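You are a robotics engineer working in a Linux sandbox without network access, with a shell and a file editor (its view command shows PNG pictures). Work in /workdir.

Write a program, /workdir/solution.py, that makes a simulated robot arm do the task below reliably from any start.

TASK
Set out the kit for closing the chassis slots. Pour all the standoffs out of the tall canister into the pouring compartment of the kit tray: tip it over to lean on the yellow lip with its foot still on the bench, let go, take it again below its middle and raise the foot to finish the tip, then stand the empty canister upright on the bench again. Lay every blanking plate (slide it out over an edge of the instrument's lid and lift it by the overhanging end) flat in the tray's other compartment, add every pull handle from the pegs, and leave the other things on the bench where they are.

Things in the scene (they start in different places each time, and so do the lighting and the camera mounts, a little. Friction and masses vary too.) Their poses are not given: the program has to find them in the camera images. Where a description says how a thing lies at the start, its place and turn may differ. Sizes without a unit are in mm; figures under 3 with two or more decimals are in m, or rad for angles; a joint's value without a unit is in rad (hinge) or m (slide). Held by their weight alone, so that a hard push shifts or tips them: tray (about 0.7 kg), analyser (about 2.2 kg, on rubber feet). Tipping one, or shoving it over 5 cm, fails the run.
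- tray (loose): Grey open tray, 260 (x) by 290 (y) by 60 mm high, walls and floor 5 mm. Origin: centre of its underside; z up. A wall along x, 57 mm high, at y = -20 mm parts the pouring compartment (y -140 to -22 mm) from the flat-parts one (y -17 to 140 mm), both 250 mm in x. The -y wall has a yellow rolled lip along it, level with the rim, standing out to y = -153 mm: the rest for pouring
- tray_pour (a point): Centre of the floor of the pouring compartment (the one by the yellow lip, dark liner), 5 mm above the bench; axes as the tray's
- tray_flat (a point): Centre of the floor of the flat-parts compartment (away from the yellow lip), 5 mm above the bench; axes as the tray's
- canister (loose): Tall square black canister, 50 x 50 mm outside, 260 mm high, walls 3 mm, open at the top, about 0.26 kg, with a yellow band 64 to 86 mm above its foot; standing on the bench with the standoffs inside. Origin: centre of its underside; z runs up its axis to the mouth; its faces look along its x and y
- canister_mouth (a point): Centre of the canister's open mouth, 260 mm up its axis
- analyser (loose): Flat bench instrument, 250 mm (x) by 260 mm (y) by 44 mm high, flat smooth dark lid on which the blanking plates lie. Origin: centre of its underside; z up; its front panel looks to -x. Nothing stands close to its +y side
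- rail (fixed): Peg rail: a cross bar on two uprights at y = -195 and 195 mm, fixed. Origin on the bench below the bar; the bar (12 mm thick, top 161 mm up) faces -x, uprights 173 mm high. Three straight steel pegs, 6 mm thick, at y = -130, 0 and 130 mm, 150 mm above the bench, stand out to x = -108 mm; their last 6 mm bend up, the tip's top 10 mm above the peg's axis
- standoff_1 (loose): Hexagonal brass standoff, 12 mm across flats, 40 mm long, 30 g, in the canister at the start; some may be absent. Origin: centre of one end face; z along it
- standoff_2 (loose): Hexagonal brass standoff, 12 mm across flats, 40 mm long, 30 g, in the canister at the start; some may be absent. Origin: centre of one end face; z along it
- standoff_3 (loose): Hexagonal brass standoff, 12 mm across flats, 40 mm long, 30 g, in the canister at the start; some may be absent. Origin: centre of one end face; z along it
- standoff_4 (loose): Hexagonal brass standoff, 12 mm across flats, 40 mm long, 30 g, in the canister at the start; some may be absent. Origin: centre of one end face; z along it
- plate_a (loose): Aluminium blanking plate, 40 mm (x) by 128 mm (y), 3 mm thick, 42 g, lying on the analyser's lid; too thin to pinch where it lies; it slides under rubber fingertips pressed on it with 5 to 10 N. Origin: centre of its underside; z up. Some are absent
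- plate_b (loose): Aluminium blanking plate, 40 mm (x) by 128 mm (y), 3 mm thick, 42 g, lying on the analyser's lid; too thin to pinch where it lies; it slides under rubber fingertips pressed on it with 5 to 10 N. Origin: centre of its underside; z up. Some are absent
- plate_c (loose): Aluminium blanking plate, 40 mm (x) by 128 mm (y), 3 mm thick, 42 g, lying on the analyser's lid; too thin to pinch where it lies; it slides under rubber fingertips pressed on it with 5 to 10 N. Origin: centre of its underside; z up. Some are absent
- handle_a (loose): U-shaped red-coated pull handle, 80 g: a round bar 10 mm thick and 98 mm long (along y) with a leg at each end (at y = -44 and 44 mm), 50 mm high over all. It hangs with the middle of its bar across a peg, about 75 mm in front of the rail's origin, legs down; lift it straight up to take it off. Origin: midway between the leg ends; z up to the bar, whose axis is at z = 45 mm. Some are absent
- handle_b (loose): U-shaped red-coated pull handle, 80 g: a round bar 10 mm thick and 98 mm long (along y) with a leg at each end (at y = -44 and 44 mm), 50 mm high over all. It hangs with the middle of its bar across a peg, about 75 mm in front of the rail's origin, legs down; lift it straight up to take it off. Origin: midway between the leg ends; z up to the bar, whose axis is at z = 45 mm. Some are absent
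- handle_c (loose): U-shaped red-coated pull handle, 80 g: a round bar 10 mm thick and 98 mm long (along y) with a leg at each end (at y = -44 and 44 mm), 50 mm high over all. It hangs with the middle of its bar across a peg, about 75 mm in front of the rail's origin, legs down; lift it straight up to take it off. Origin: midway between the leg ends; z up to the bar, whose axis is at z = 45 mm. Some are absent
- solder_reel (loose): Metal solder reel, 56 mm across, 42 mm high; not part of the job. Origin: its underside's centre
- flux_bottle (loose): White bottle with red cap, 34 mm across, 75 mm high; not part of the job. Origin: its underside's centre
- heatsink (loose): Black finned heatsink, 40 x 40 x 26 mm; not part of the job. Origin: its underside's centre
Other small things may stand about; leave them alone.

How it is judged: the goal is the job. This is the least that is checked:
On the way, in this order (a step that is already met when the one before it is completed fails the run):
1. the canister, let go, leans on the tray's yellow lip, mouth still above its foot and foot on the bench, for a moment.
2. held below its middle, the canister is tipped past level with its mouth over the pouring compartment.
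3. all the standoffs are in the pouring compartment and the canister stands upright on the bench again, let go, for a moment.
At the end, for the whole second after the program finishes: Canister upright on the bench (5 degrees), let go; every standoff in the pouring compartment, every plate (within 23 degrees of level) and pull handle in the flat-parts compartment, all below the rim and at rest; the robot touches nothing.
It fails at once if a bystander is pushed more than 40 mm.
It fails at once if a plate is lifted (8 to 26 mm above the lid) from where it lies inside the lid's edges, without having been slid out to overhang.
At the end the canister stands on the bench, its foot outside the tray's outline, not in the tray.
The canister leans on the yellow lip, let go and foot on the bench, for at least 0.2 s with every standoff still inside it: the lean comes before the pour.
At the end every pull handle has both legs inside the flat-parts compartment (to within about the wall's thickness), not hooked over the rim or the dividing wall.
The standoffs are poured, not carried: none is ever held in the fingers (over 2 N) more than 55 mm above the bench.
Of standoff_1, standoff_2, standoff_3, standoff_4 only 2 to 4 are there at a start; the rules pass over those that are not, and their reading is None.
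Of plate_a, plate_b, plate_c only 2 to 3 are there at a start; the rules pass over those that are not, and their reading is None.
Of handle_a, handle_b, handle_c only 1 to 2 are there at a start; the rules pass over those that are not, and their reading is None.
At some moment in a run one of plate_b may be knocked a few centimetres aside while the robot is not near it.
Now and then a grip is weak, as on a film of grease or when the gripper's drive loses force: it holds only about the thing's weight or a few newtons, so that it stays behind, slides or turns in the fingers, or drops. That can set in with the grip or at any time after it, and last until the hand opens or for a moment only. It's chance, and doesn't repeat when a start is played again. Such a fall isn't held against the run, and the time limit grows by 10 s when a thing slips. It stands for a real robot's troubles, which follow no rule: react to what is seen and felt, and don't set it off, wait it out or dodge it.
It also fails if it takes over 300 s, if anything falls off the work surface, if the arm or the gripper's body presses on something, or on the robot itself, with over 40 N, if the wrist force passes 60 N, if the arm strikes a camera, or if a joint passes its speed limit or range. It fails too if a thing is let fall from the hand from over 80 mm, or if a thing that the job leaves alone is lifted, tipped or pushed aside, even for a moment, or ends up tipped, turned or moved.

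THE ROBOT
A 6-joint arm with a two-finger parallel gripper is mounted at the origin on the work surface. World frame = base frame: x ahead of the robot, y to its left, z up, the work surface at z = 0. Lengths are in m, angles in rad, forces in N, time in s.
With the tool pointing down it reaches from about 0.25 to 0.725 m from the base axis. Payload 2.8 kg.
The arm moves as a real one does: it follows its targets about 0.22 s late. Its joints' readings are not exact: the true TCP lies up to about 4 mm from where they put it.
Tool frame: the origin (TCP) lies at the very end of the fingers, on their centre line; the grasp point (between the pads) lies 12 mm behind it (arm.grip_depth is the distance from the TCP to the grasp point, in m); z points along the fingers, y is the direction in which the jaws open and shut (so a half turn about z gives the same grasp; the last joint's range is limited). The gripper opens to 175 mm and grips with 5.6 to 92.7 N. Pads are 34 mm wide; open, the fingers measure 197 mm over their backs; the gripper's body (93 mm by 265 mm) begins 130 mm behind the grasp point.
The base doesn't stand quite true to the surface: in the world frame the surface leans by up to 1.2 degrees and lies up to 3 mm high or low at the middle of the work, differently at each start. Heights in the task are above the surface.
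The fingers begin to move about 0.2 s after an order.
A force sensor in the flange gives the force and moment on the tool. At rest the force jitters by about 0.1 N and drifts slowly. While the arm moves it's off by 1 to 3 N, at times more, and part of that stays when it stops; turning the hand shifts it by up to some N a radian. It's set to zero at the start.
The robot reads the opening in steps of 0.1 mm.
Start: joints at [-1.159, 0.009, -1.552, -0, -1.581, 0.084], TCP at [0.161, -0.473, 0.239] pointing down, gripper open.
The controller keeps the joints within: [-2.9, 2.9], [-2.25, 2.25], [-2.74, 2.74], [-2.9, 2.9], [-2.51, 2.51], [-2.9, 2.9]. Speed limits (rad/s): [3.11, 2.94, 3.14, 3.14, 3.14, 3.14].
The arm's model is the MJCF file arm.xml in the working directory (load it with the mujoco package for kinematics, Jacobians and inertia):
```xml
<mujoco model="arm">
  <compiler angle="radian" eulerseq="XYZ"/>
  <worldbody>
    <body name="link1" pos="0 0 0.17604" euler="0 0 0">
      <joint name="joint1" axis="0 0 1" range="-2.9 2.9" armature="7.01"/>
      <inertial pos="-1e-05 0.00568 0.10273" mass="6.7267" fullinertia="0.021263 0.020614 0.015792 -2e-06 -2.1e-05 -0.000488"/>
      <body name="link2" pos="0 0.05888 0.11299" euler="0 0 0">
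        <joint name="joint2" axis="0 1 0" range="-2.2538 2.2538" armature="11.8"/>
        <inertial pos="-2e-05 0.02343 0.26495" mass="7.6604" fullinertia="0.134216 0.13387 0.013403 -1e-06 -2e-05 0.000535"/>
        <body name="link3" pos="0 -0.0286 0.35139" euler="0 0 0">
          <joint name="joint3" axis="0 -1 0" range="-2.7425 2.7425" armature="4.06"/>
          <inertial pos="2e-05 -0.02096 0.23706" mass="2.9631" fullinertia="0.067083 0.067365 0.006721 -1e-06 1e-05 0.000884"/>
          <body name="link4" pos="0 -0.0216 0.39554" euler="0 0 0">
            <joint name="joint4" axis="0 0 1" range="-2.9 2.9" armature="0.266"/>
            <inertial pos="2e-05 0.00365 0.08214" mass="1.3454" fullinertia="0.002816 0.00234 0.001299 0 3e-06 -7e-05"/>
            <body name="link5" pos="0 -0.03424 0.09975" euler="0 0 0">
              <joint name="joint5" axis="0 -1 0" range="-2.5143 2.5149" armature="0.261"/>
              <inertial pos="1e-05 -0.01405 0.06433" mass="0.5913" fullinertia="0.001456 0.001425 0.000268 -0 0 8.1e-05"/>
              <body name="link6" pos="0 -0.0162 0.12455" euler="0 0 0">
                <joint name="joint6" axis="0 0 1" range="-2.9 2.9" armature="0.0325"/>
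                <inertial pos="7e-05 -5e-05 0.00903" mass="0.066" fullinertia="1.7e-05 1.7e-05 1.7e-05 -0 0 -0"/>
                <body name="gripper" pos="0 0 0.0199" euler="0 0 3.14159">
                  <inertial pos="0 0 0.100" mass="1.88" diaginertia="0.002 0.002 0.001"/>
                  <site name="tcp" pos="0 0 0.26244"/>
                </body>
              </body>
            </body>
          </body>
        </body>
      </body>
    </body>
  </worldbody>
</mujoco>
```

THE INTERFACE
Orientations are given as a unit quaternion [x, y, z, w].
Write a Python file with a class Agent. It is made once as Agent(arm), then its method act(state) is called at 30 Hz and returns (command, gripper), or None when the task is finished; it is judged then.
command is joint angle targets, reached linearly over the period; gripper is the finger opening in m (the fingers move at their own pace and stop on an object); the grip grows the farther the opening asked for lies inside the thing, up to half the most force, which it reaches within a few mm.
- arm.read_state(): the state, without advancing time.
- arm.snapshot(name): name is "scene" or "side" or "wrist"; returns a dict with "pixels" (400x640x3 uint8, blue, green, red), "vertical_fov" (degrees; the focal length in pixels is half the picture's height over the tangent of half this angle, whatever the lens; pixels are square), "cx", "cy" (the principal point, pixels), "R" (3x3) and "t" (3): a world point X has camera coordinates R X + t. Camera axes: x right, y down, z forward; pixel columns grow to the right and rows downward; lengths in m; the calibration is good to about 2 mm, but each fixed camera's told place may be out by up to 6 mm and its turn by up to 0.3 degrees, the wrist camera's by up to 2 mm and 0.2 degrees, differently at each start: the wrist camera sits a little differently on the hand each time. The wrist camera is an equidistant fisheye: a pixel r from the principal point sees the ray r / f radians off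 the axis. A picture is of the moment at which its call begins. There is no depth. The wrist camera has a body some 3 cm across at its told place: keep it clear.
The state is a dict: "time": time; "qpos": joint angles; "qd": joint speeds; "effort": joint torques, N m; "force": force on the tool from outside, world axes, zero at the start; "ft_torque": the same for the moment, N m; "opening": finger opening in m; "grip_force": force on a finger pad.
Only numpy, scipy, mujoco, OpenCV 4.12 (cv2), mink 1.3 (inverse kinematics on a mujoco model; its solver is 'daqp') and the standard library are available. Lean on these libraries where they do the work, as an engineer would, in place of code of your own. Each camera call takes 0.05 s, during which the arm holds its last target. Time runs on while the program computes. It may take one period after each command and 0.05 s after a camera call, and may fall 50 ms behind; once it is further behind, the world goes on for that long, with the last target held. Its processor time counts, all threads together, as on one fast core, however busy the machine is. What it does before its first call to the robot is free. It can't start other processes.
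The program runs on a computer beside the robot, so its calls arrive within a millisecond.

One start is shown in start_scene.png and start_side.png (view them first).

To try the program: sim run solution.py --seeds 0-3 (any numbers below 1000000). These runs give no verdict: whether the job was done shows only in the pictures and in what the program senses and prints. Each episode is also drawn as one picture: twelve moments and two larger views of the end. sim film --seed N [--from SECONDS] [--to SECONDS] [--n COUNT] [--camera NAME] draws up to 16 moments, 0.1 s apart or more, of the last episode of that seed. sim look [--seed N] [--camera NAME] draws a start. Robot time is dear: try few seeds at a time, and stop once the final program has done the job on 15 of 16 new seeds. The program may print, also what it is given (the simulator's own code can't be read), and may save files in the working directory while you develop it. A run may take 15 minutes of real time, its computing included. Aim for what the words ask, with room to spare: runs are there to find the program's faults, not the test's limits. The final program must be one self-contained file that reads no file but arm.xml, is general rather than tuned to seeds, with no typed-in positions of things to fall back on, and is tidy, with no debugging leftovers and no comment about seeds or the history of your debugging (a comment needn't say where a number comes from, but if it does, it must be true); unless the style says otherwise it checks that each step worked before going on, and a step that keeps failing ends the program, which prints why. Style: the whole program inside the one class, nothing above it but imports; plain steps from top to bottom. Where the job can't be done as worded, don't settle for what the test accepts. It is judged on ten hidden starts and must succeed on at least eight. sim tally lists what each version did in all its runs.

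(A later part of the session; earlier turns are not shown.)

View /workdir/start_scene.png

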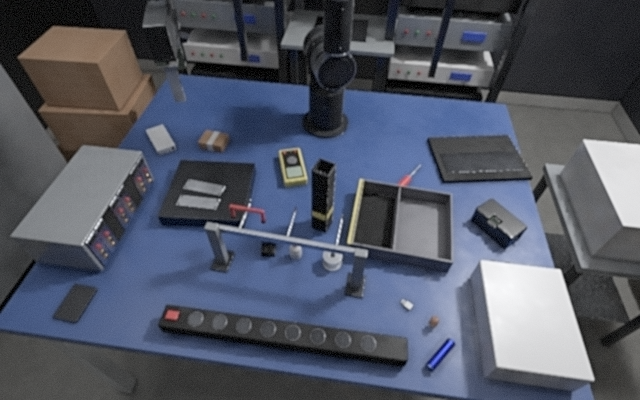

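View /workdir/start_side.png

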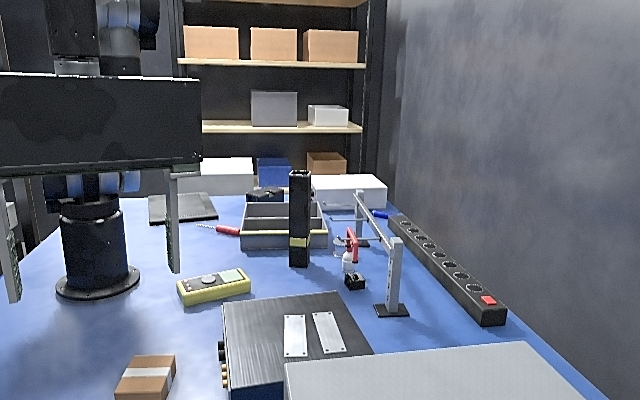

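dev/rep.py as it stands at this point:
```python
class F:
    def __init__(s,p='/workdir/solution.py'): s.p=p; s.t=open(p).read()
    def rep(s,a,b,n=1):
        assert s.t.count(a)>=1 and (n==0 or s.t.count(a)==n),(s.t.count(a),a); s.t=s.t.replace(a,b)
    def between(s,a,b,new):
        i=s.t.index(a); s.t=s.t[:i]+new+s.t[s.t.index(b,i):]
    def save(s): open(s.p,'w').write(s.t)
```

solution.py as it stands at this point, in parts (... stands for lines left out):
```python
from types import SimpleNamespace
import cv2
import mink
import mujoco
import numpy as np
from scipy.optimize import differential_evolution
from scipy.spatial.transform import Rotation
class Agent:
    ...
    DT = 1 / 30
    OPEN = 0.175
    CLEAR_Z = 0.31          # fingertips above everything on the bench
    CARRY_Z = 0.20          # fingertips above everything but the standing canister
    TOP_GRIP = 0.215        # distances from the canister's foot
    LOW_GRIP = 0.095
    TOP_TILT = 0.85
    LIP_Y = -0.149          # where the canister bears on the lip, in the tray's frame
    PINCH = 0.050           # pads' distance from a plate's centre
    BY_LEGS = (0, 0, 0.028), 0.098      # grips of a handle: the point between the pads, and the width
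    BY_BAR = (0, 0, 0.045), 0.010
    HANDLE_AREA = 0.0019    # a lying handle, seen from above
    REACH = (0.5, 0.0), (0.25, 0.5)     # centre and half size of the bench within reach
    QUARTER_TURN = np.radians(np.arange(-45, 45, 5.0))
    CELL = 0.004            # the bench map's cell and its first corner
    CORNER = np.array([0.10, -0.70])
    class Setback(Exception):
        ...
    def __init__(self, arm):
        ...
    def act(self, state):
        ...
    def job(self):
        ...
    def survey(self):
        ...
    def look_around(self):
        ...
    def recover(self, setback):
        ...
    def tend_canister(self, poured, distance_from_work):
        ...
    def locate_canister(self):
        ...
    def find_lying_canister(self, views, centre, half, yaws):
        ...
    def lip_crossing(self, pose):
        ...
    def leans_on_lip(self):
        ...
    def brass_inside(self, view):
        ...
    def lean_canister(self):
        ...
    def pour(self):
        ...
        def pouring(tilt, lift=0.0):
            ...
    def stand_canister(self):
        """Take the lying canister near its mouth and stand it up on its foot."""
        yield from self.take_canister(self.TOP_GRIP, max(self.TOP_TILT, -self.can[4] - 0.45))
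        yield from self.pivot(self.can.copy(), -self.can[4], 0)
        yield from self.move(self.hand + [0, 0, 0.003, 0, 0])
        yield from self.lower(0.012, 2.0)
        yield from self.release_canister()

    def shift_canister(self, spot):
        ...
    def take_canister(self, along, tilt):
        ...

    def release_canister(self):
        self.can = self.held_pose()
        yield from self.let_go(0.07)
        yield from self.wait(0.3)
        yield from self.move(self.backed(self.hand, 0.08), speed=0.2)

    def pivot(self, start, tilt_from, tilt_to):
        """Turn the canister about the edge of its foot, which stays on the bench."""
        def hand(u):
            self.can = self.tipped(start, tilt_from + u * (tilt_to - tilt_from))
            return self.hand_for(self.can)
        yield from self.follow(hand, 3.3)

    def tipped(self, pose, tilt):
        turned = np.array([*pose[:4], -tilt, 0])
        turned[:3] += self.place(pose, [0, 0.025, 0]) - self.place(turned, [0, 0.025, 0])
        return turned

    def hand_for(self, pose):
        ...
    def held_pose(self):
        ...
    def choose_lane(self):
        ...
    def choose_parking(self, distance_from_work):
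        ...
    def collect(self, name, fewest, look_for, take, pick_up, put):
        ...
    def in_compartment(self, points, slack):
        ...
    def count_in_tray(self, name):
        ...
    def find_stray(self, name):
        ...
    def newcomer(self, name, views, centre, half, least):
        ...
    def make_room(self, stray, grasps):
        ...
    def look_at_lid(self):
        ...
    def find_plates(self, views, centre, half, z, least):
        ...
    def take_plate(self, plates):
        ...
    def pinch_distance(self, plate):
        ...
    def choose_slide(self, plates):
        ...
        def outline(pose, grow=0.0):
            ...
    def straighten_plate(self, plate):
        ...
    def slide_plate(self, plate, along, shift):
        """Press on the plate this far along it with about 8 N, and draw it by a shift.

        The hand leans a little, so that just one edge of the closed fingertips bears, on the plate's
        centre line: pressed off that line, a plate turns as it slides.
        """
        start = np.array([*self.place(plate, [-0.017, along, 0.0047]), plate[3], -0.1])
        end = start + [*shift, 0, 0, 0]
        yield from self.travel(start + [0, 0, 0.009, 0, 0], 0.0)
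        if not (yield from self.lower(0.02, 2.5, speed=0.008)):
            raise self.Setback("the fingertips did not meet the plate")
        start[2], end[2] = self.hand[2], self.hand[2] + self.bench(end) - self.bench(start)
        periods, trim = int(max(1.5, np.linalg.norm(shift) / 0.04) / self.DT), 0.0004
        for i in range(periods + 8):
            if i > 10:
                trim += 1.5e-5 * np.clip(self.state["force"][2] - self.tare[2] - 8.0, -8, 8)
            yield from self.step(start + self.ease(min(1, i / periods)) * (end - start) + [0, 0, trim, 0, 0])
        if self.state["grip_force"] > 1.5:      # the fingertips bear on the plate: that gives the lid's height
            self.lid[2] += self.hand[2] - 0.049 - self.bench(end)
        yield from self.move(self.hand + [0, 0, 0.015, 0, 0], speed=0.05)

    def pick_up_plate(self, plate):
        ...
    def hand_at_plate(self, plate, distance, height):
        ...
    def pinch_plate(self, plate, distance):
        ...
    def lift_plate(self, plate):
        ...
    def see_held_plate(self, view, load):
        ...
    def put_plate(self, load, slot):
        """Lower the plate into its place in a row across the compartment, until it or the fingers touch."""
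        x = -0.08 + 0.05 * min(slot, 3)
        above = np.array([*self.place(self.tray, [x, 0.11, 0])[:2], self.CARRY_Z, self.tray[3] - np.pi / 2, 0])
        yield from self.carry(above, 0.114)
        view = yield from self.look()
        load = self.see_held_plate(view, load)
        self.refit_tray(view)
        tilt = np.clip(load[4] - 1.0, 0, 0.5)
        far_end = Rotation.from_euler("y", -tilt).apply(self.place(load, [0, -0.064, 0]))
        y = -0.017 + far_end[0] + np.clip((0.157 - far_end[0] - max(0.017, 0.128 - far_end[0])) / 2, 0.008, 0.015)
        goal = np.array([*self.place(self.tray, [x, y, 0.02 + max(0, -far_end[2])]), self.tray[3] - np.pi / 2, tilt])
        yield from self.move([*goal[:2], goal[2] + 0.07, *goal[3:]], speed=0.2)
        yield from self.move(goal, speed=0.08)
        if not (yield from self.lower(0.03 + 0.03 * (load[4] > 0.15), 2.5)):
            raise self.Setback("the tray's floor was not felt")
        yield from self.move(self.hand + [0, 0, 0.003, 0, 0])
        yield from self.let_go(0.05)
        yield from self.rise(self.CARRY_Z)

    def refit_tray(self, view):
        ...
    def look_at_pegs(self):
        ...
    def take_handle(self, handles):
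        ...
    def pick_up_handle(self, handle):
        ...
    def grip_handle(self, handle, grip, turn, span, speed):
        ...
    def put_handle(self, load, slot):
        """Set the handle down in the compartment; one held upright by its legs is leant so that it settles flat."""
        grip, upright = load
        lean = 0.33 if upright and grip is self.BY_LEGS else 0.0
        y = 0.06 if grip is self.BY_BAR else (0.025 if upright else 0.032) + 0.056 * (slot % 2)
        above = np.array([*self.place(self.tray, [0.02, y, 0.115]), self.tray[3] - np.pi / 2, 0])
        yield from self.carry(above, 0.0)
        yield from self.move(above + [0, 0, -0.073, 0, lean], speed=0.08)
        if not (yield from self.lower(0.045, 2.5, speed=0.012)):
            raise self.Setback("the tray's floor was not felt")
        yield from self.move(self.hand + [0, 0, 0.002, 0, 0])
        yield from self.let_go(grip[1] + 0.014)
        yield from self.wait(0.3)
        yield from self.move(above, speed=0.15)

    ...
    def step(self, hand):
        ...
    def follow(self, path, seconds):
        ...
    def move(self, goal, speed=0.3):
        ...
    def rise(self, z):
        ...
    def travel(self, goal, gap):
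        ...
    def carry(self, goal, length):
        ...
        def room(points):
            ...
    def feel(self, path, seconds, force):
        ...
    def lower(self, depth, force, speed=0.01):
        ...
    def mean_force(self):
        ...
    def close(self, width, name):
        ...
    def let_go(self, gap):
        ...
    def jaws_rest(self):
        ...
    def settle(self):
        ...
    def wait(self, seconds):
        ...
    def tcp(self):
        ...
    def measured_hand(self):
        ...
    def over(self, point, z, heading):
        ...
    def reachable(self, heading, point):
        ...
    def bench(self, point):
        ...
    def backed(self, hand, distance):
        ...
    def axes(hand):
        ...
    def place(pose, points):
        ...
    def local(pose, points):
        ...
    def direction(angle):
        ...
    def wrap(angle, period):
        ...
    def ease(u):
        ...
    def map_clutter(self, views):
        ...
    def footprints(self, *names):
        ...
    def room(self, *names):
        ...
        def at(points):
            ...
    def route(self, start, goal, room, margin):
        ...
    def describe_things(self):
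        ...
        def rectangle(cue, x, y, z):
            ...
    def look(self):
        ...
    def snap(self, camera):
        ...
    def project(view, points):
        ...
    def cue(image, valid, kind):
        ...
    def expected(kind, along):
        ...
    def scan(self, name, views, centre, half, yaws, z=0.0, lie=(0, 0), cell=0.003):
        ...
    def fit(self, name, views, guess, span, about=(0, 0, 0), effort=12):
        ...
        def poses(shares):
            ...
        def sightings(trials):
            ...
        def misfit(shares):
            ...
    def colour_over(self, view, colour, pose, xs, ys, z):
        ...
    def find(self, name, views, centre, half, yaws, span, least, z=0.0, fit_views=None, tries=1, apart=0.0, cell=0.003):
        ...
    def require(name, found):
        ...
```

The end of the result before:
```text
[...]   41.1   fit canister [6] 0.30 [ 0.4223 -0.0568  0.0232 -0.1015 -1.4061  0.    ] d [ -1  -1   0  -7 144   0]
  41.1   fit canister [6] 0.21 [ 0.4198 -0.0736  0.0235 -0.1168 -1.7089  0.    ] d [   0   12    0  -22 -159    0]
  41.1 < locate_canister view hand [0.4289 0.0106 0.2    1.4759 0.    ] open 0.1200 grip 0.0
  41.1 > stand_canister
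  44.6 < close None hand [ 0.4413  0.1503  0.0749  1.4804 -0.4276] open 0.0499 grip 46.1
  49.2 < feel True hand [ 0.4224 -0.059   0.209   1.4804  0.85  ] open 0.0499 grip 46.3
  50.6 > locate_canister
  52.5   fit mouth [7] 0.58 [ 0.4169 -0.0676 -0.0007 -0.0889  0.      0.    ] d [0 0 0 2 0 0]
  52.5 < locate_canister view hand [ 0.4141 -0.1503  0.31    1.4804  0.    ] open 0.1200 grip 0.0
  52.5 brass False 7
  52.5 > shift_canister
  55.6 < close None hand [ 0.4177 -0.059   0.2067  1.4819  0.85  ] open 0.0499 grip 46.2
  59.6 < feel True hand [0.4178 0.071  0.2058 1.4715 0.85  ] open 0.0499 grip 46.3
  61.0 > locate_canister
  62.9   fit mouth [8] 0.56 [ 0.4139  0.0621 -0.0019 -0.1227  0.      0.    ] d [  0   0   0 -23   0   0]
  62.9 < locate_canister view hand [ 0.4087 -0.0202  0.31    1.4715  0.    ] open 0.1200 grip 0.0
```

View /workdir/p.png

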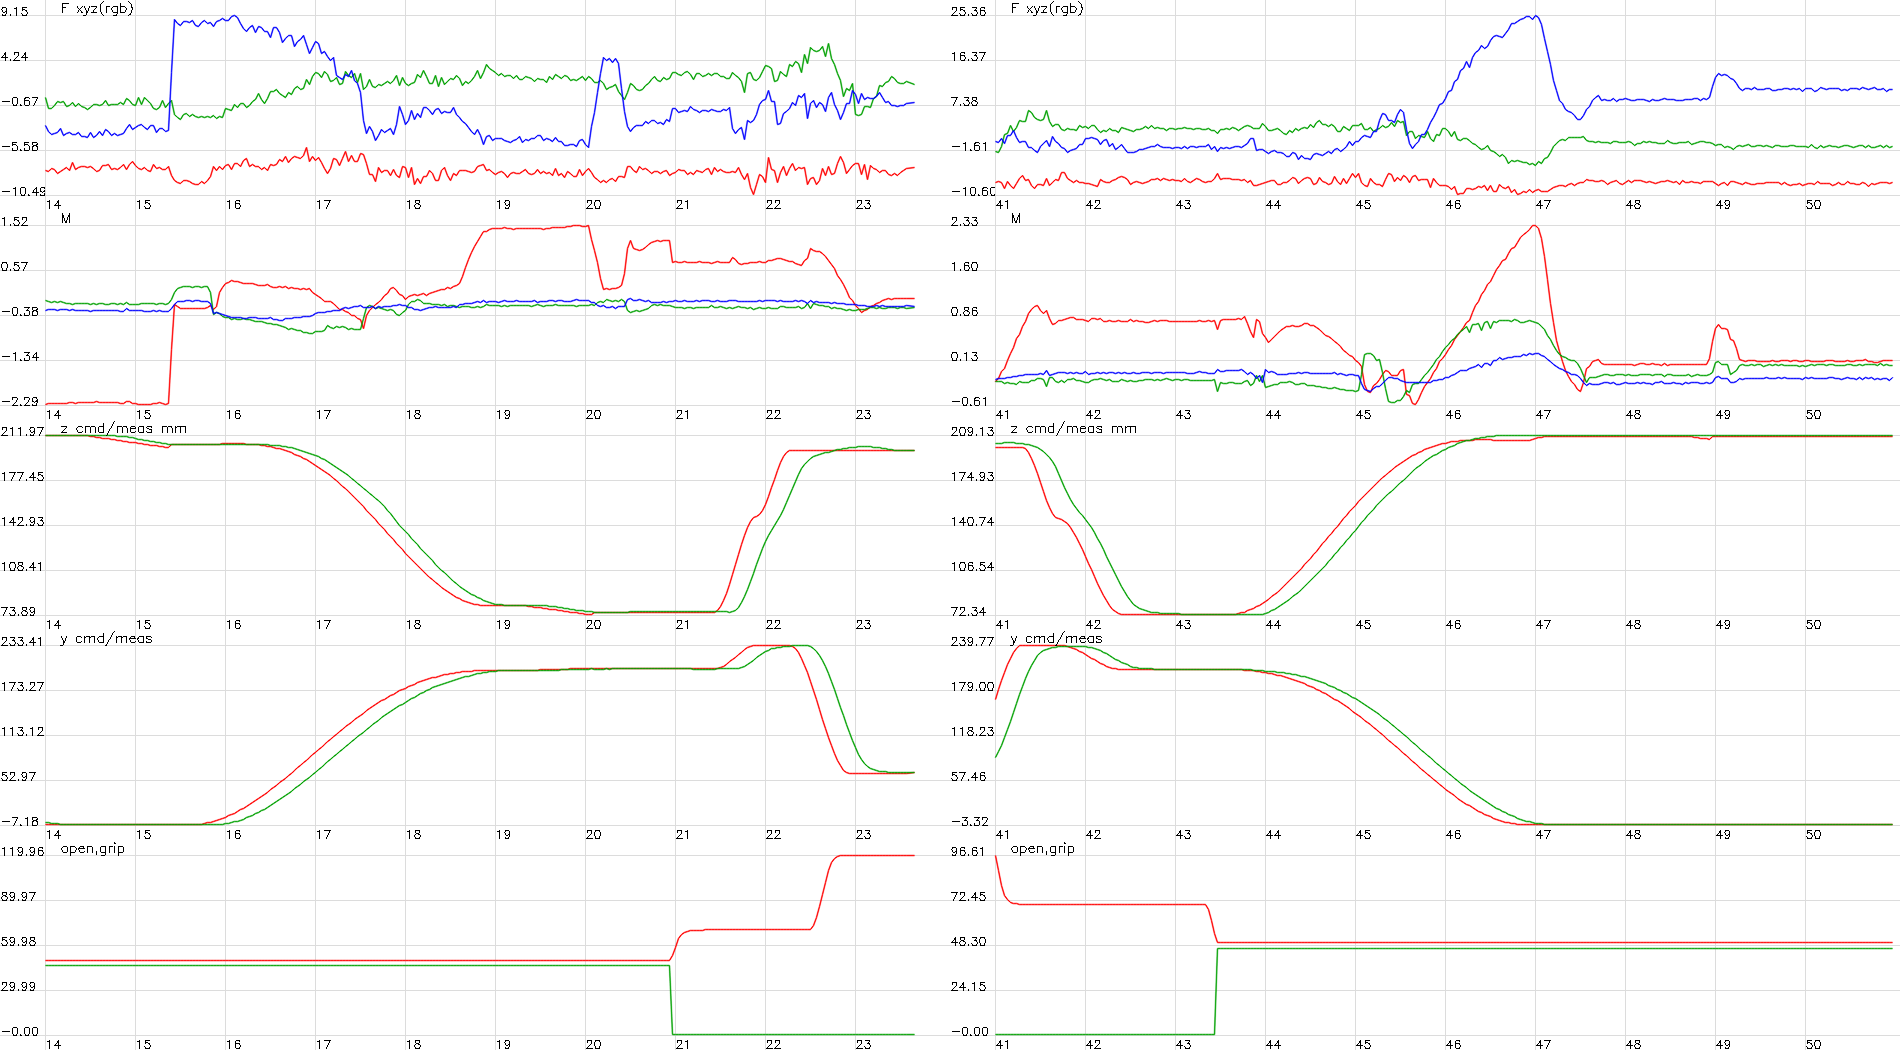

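```bash
cd /workdir; python - <<'P'
import pickle,numpy as np,glob,collections
M=collections.defaultdict(list)
for k in (10,11,2,3,8,9,20,21,30,31,106,112,114,1,7):
    R=pickle.load(open(f'/workdir/dev/runs/s{k}.pkl','rb')); L=R['log']; cur=None
    for n in R['notes']:
        w=n.split()
        if w[1]=='>' : cur=w[2]
        if w[1]=='<' and w[2]=='feel' and w[3]=='True':
            i=np.searchsorted(L[:,0],float(w[0])); z=L[:i,3]; zt=z[-1]
            j=i-1
            # last plateau before the creep
            dz=np.diff(z); neg=np.flatnonzero(dz<-1e-5); j=neg[-1]
            while dz[j-1]<-1e-5: j-=1
            if -dz[j]>0.002:
                j=neg[neg<j][-1]
                while dz[j-1]<-1e-5: j-=1
            M[cur].append(round((z[j]-zt)*1e3,1))
for c,v in M.items(): print(c,sorted(map(float,v)))
P
```

```text
shift_canister [4.5, 4.7, 4.8, 5.3, 5.7, 5.7, 6.3, 6.3, 6.7, 6.7, 6.7, 6.7, 6.7, 6.7, 6.9, 7.0, 7.0, 7.0, 7.0, 7.0, 7.0, 7.0, 7.0, 7.0, 7.0, 7.2, 7.3, 7.3, 7.6, 7.7, 7.7, 8.3, 8.3, 8.5, 8.6, 8.6, 8.7, 8.9, 9.1, 9.3, 10.0, 10.0, 10.3, 11.0, 11.6]
pour [3.0, 3.3, 4.7, 4.7, 5.0, 5.0, 5.3, 5.3, 5.3, 5.3, 5.3, 5.3, 5.3, 5.3, 5.7]
stand_canister [0.0, 0.3, 0.3, 0.7, 0.7, 1.0, 1.3, 1.7, 1.7, 2.7, 3.0, 3.0, 4.0, 4.0, 6.3]
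slide_plate [4.4, 5.5, 6.4, 6.8, 6.9, 7.2, 7.3, 7.6, 7.7, 7.9, 7.9, 8.0, 8.3, 8.4, 8.7, 8.7, 8.7, 8.8, 8.9, 9.1, 9.2, 9.5, 9.6, 9.7, 9.9, 9.9, 9.9, 10.0, 10.4, 10.7, 11.2, 11.7, 11.7, 14.7]
pinch_plate [10.6, 34.0, 34.4]
put_plate [0.3, 5.0, 6.3, 8.3, 8.7, 10.4, 11.0, 11.3, 11.3, 11.7, 11.9, 12.0, 12.3, 12.7, 13.0, 13.4, 13.6, 13.7, 13.7, 14.1, 14.2, 14.3, 14.8, 15.6, 15.7, 16.8, 17.0, 17.7, 18.0, 18.7]
put_handle [3.6, 3.6, 8.4, 8.8, 9.6, 12.3, 12.3, 13.9, 13.9, 14.3, 14.7, 16.2, 16.3, 17.4, 17.9, 17.9, 17.9, 22.3]
make_room [48.8]
```

```bash
cd /workdir; cp solution.py dev/v13.py; cat > /tmp/e.py <<'P'
import sys; sys.path.insert(0,'dev')
from rep import F
f=F()
f.rep('''        yield from self.pivot(self.can.copy(), -self.can[4], 0)
        yield from self.move(self.hand + [0, 0, 0.003, 0, 0])
        yield from self.lower(0.012, 2.0)
''','''        yield from self.pivot(self.can.copy(), -self.can[4], 0, lift=0.007)
        if not (yield from self.lower(0.02, 2.0)):
            raise self.Setback("the canister's foot did not meet the bench")
''')
f.between('''    def pivot(self''','''    def tipped(''','''    def pivot(self, start, tilt_from, tilt_to, lift=0.0):
        """Turn the canister about the edge of its foot, rising by a lift, and by more if the foot presses hard on the bench."""
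        limit, relief = self.state["force"][2] + 8.0, 0.0
        for u in self.ease(np.linspace(0, 1, int(3.3 / self.DT))):
            relief += 3e-5 * max(0.0, self.state["force"][2] - limit)
            self.can = self.tipped(start, tilt_from + u * (tilt_to - tilt_from))
            yield from self.step(self.hand_for(self.can) + [0, 0, lift * u + relief, 0, 0])

''')
f.rep('''start + [0, 0, 0.009, 0, 0], 0.0)
        if not (yield from self.lower(0.02, 2.5''','''start + [0, 0, 0.011, 0, 0], 0.0)
        if not (yield from self.lower(0.022, 2.5''')
f.rep('[x, y, 0.02 + max(0, -far_end[2])]','[x, y, 0.025 + max(0, -far_end[2])]')
f.rep('self.lower(0.03 + 0.03 * (load[4] > 0.15), 2.5)','self.lower(0.035 + 0.03 * (load[4] > 0.15), 2.5)')
f.rep('''[0, 0, -0.073, 0, lean], speed=0.08)
        if not (yield from self.lower(0.045,''','''[0, 0, -0.065, 0, lean], speed=0.08)
        if not (yield from self.lower(0.053,''')
f.save()
P
python /tmp/e.py; md5sum solution.py; sim run solution.py --seeds 116-119; sim tally | tail -1
```

```text
d631306a0fe1b78a49bbb00903f93bfe  solution.py
seed 116: ran (150.67 s, 3.96 s of it while the program computed)
  peaks (forces smoothed over 0.04 s; joint_speed as a share of its limit): {'wrist_N': 14.29, 'joint_speed': 0.73}
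  printed:
    The kit is set out.
seed 117: ran (195.52 s, 4.27 s of it while the program computed)
  peaks (forces smoothed over 0.04 s; joint_speed as a share of its limit): {'wrist_N': 12.89, 'joint_speed': 0.73}
  printed:
    The kit is set out.
seed 118: ran (178.73 s, 4.73 s of it while the program computed)
  peaks (forces smoothed over 0.04 s; joint_speed as a share of its limit): {'wrist_N': 14.51, 'joint_speed': 0.73}
  printed:
    The kit is set out.
seed 119: ran (150.92 s, 4.53 s of it while the program computed)
  peaks (forces smoothed over 0.04 s; joint_speed as a share of its limit): {'wrist_N': 18.24, 'joint_speed': 0.73}
  printed:
    16 s: the canister slid down in the fingers
    The kit is set out.
seed 116 drawn, picture: /workdir/pics/film_62_116.png
seed 117 drawn, picture: /workdir/pics/film_62_117.png
seed 118 drawn, picture: /workdir/pics/film_62_118.png
seed 119 drawn, picture: /workdir/pics/film_62_119.png
4 run
version 16, solution.py as it stands: 4 runs, on seeds 116-119; peak wrist force 18 N, highest fall 38 mm, largest shift of a thing to be left alone 0 mm
```

```bash
cd /workdir; cat > dev/judge.py <<'P'
import sys,subprocess,glob,cv2,numpy as np,os
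rows=[]
for a in sys.argv[1:]:
    s,T=a.split(':'); T=float(T)
    film=cv2.imread(max(glob.glob(f'pics/film_*_{s}.png'),key=os.path.getmtime))
    p=subprocess.run(f'sim film --seed {s} --from {T-5.2:.1f} --to {T-4.9:.1f} --n 2 --camera wrist',shell=True,capture_output=True,text=True).stdout.split()[-1]
    w=cv2.imread(p); w=w[:,:w.shape[1]//2]; h,W=w.shape[:2]
    tray=cv2.resize(w[int(h*.12):int(h*.62),int(W*.32):int(W*.70)],(400,400),interpolation=cv2.INTER_CUBIC)
    start=cv2.resize(film[60:200,50:260],(500,400),interpolation=cv2.INTER_CUBIC)
    r=np.hstack([start,tray,cv2.resize(film[730:970,90:490],(600,400)),film[725:1125,700:1100]])
    cv2.putText(r,s,(5,25),0,.9,(0,255,255),2); rows.append(r)
cv2.imwrite('m.png',np.vstack(rows))
P
python dev/judge.py 116:150.67 117:195.52 118:178.73 119:150.92
```

View /workdir/m.png

View /workdir/pics/film_62_119.png

```text
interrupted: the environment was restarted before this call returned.
```

```text
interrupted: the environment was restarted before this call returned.
```

```text
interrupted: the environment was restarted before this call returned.
```

Call bash:
```json
{"restart": true}
```

```bash
cd /workdir; md5sum solution.py dev/v13.py; ls pics/film_62_*; timeout 30 sim tally | tail -5; timeout 20 python -c "import ast;t=ast.parse(open('solution.py').read());print([type(n).__name__ for n in t.body])"; grep -n -i -E "seed|debug|todo|print\(|open\(" solution.py
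```

View /workdir/pics/film_62_116.png

View /workdir/pics/film_62_117.png

View /workdir/pics/film_62_118.png

View /workdir/pics/film_62_119.png

```text
d631306a0fe1b78a49bbb00903f93bfe  solution.py
62a9ac426dae9f0c2d5335b65bdd6d2c  dev/v13.py
pics/film_62_116.png
pics/film_62_117.png
pics/film_62_118.png
pics/film_62_119.png
version 12, solution.py: 4 runs, on seeds 100-103; peak wrist force 24 N, highest fall 38 mm, largest shift of a thing to be left alone 0 mm
version 13, solution.py: 13 runs, on seeds 102,104-115; peak wrist force 44 N, highest fall 43 mm, largest shift of a thing to be left alone 0 mm
version 14, dev/dbg.py: 1 runs, on seeds 106; peak wrist force 16 N, highest fall 29 mm, largest shift of a thing to be left alone 0 mm
version 15, dev/dbg.py: 2 runs, on seeds 112,114; peak wrist force 25 N, highest fall 24 mm, largest shift of a thing to be left alone 0 mm
version 16, solution.py as it stands: 4 runs, on seeds 116-119; peak wrist force 18 N, highest fall 38 mm, largest shift of a thing to be left alone 0 mm
['ImportFrom', 'Import', 'Import', 'Import', 'Import', 'ImportFrom', 'ImportFrom', 'ClassDef']
58:            print(f"Stopped at {state['time']:.0f} s: {reason}")
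76:        print("The kit is set out.")
110:        print(f"{self.state['time']:.0f} s: {setback}")
1094:                                        tol=0.003, seed=0, polish=False, vectorized=True, updating="deferred")
```

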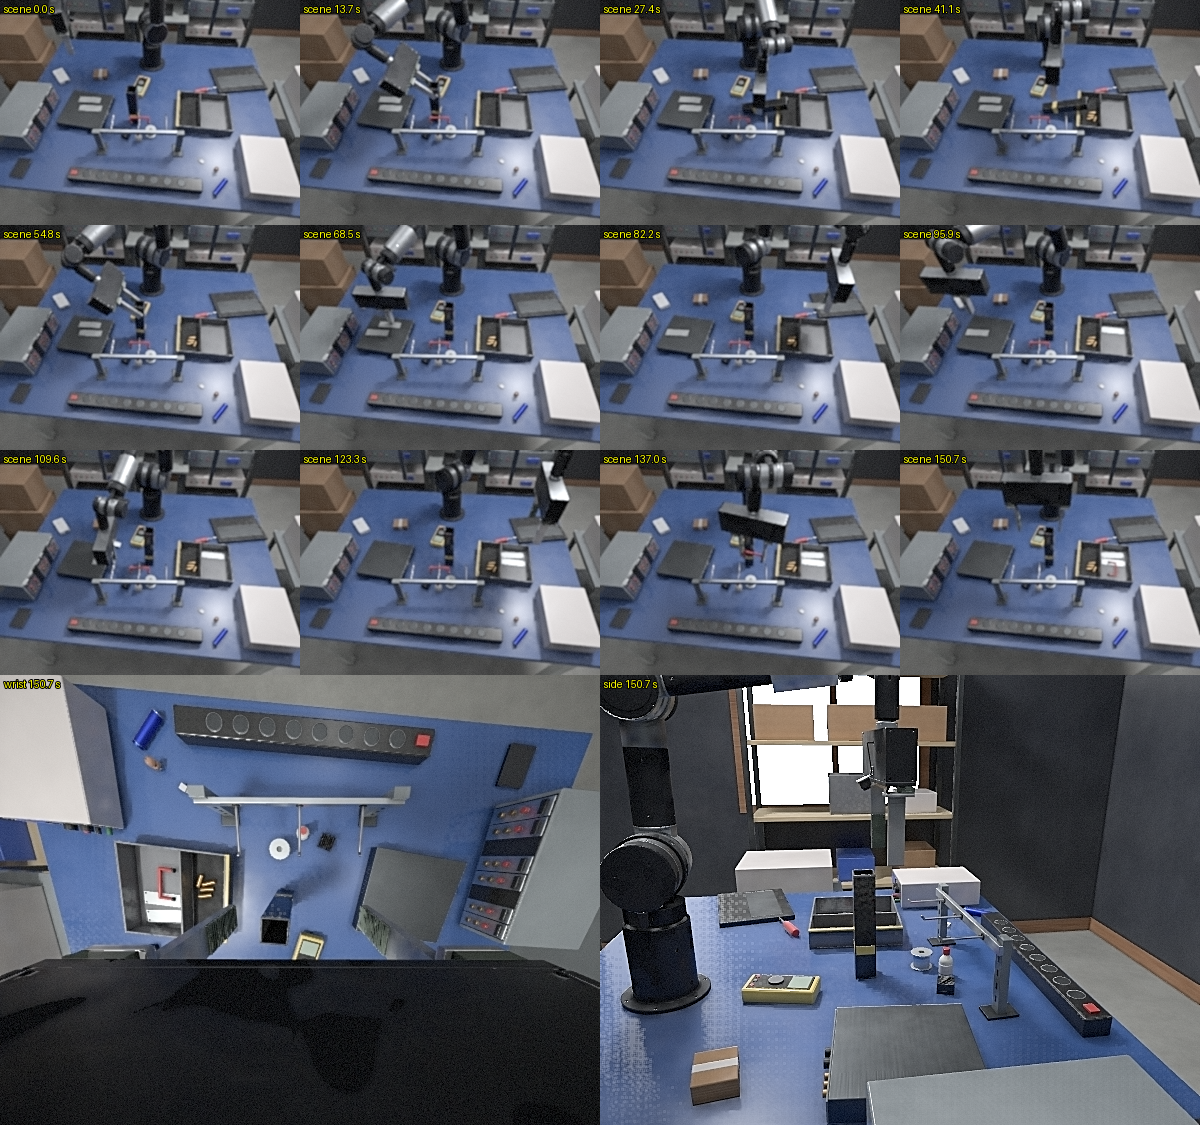

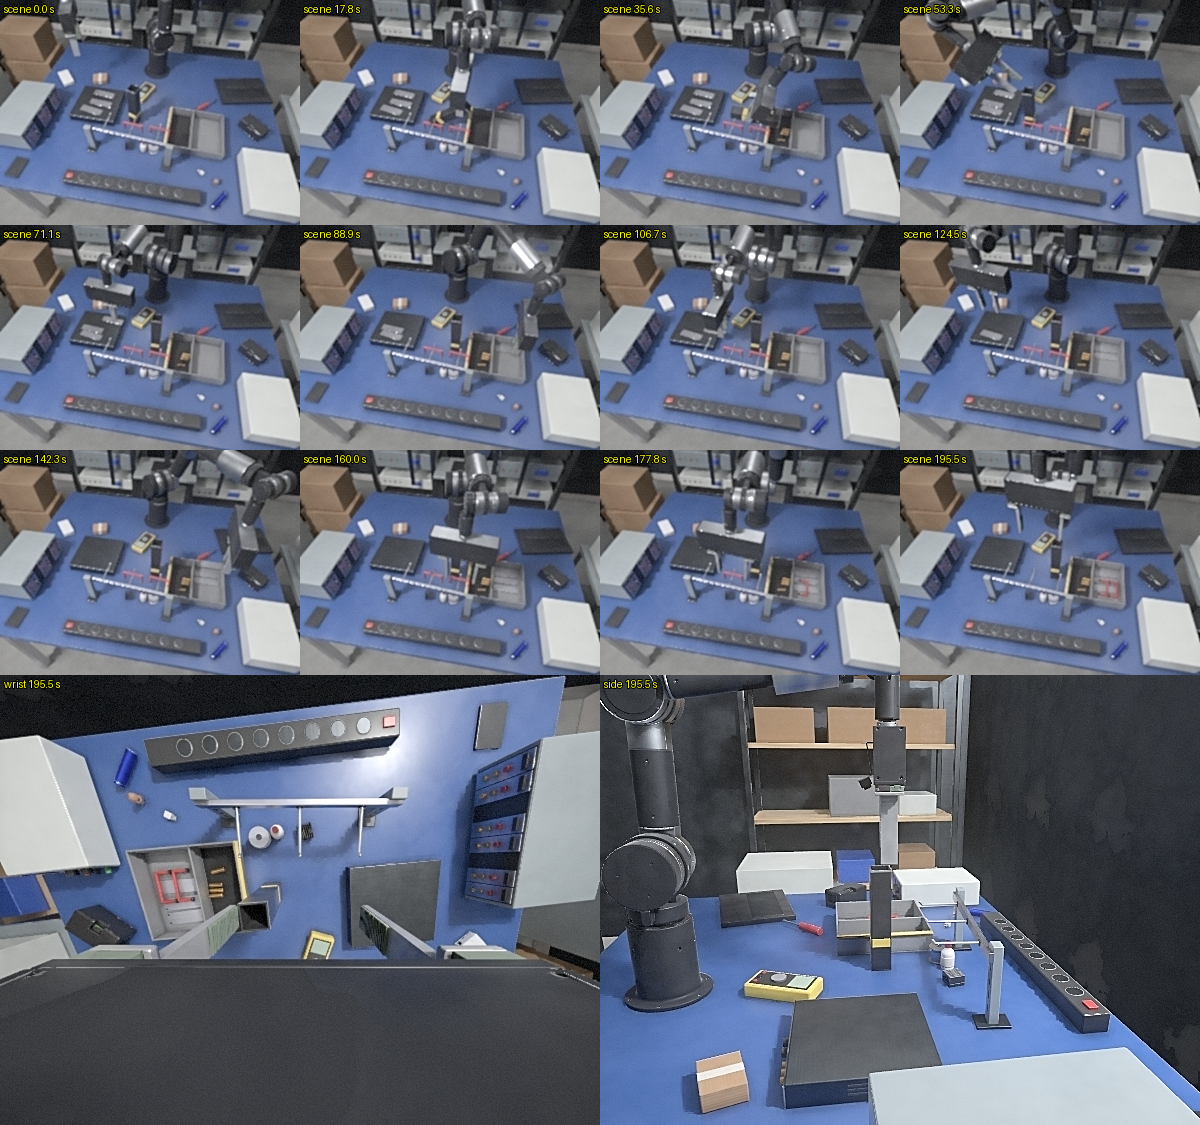

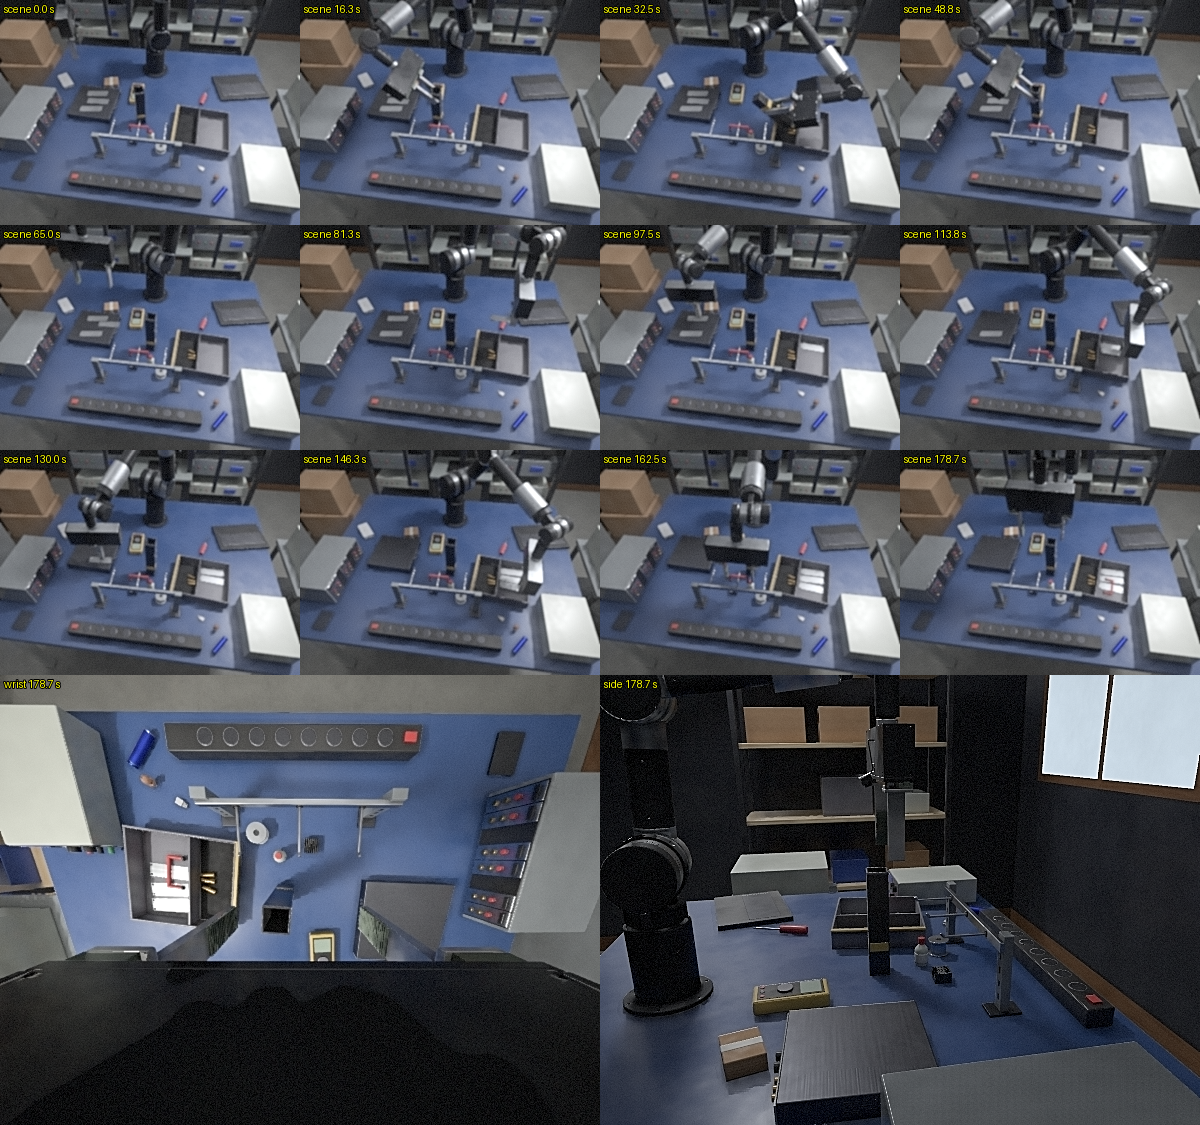

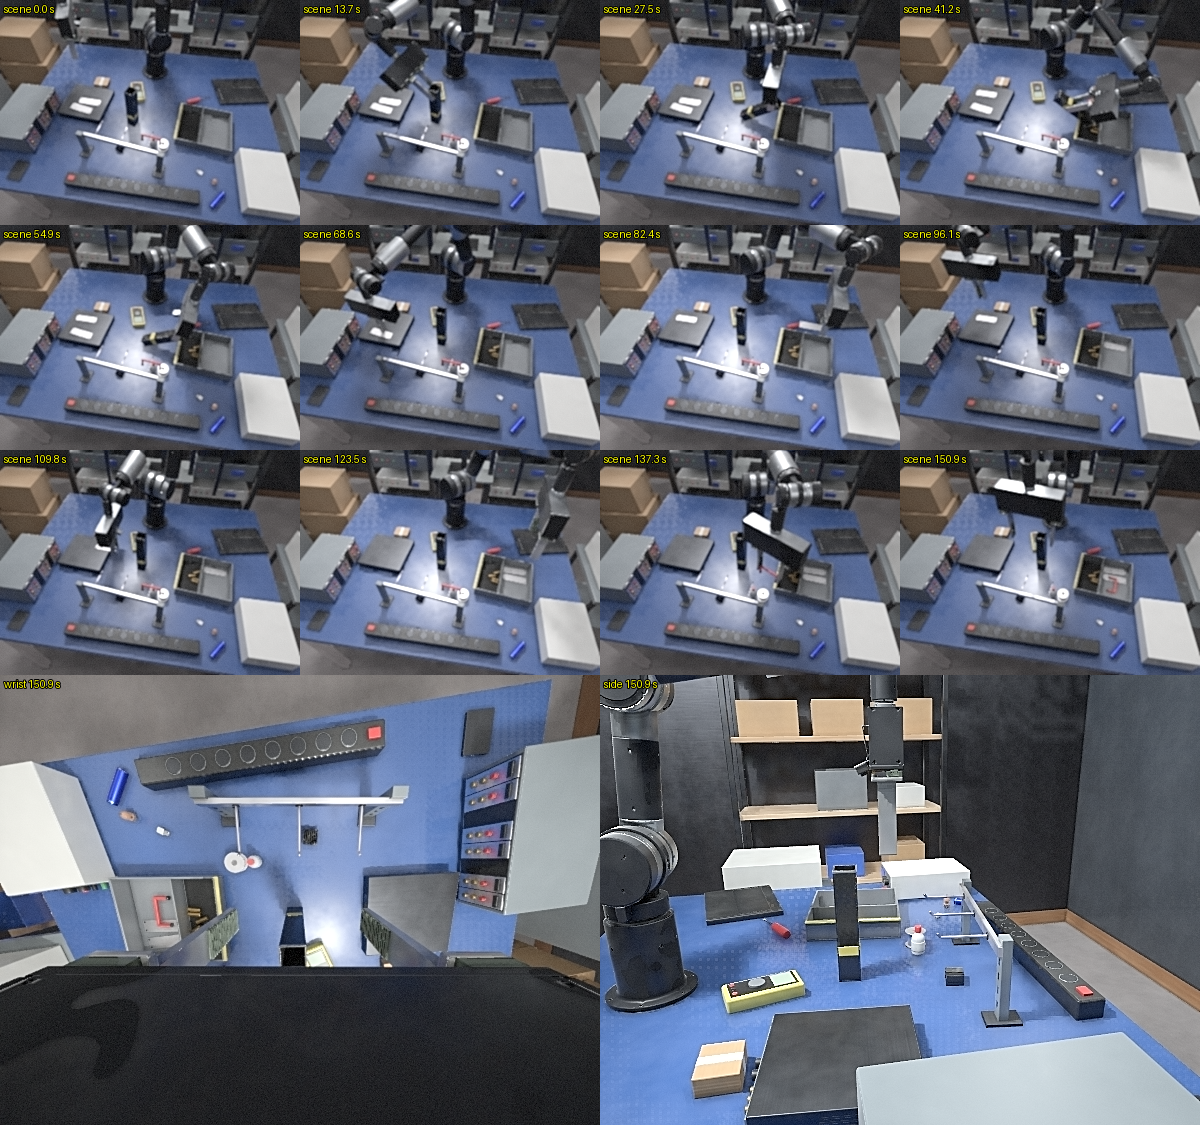

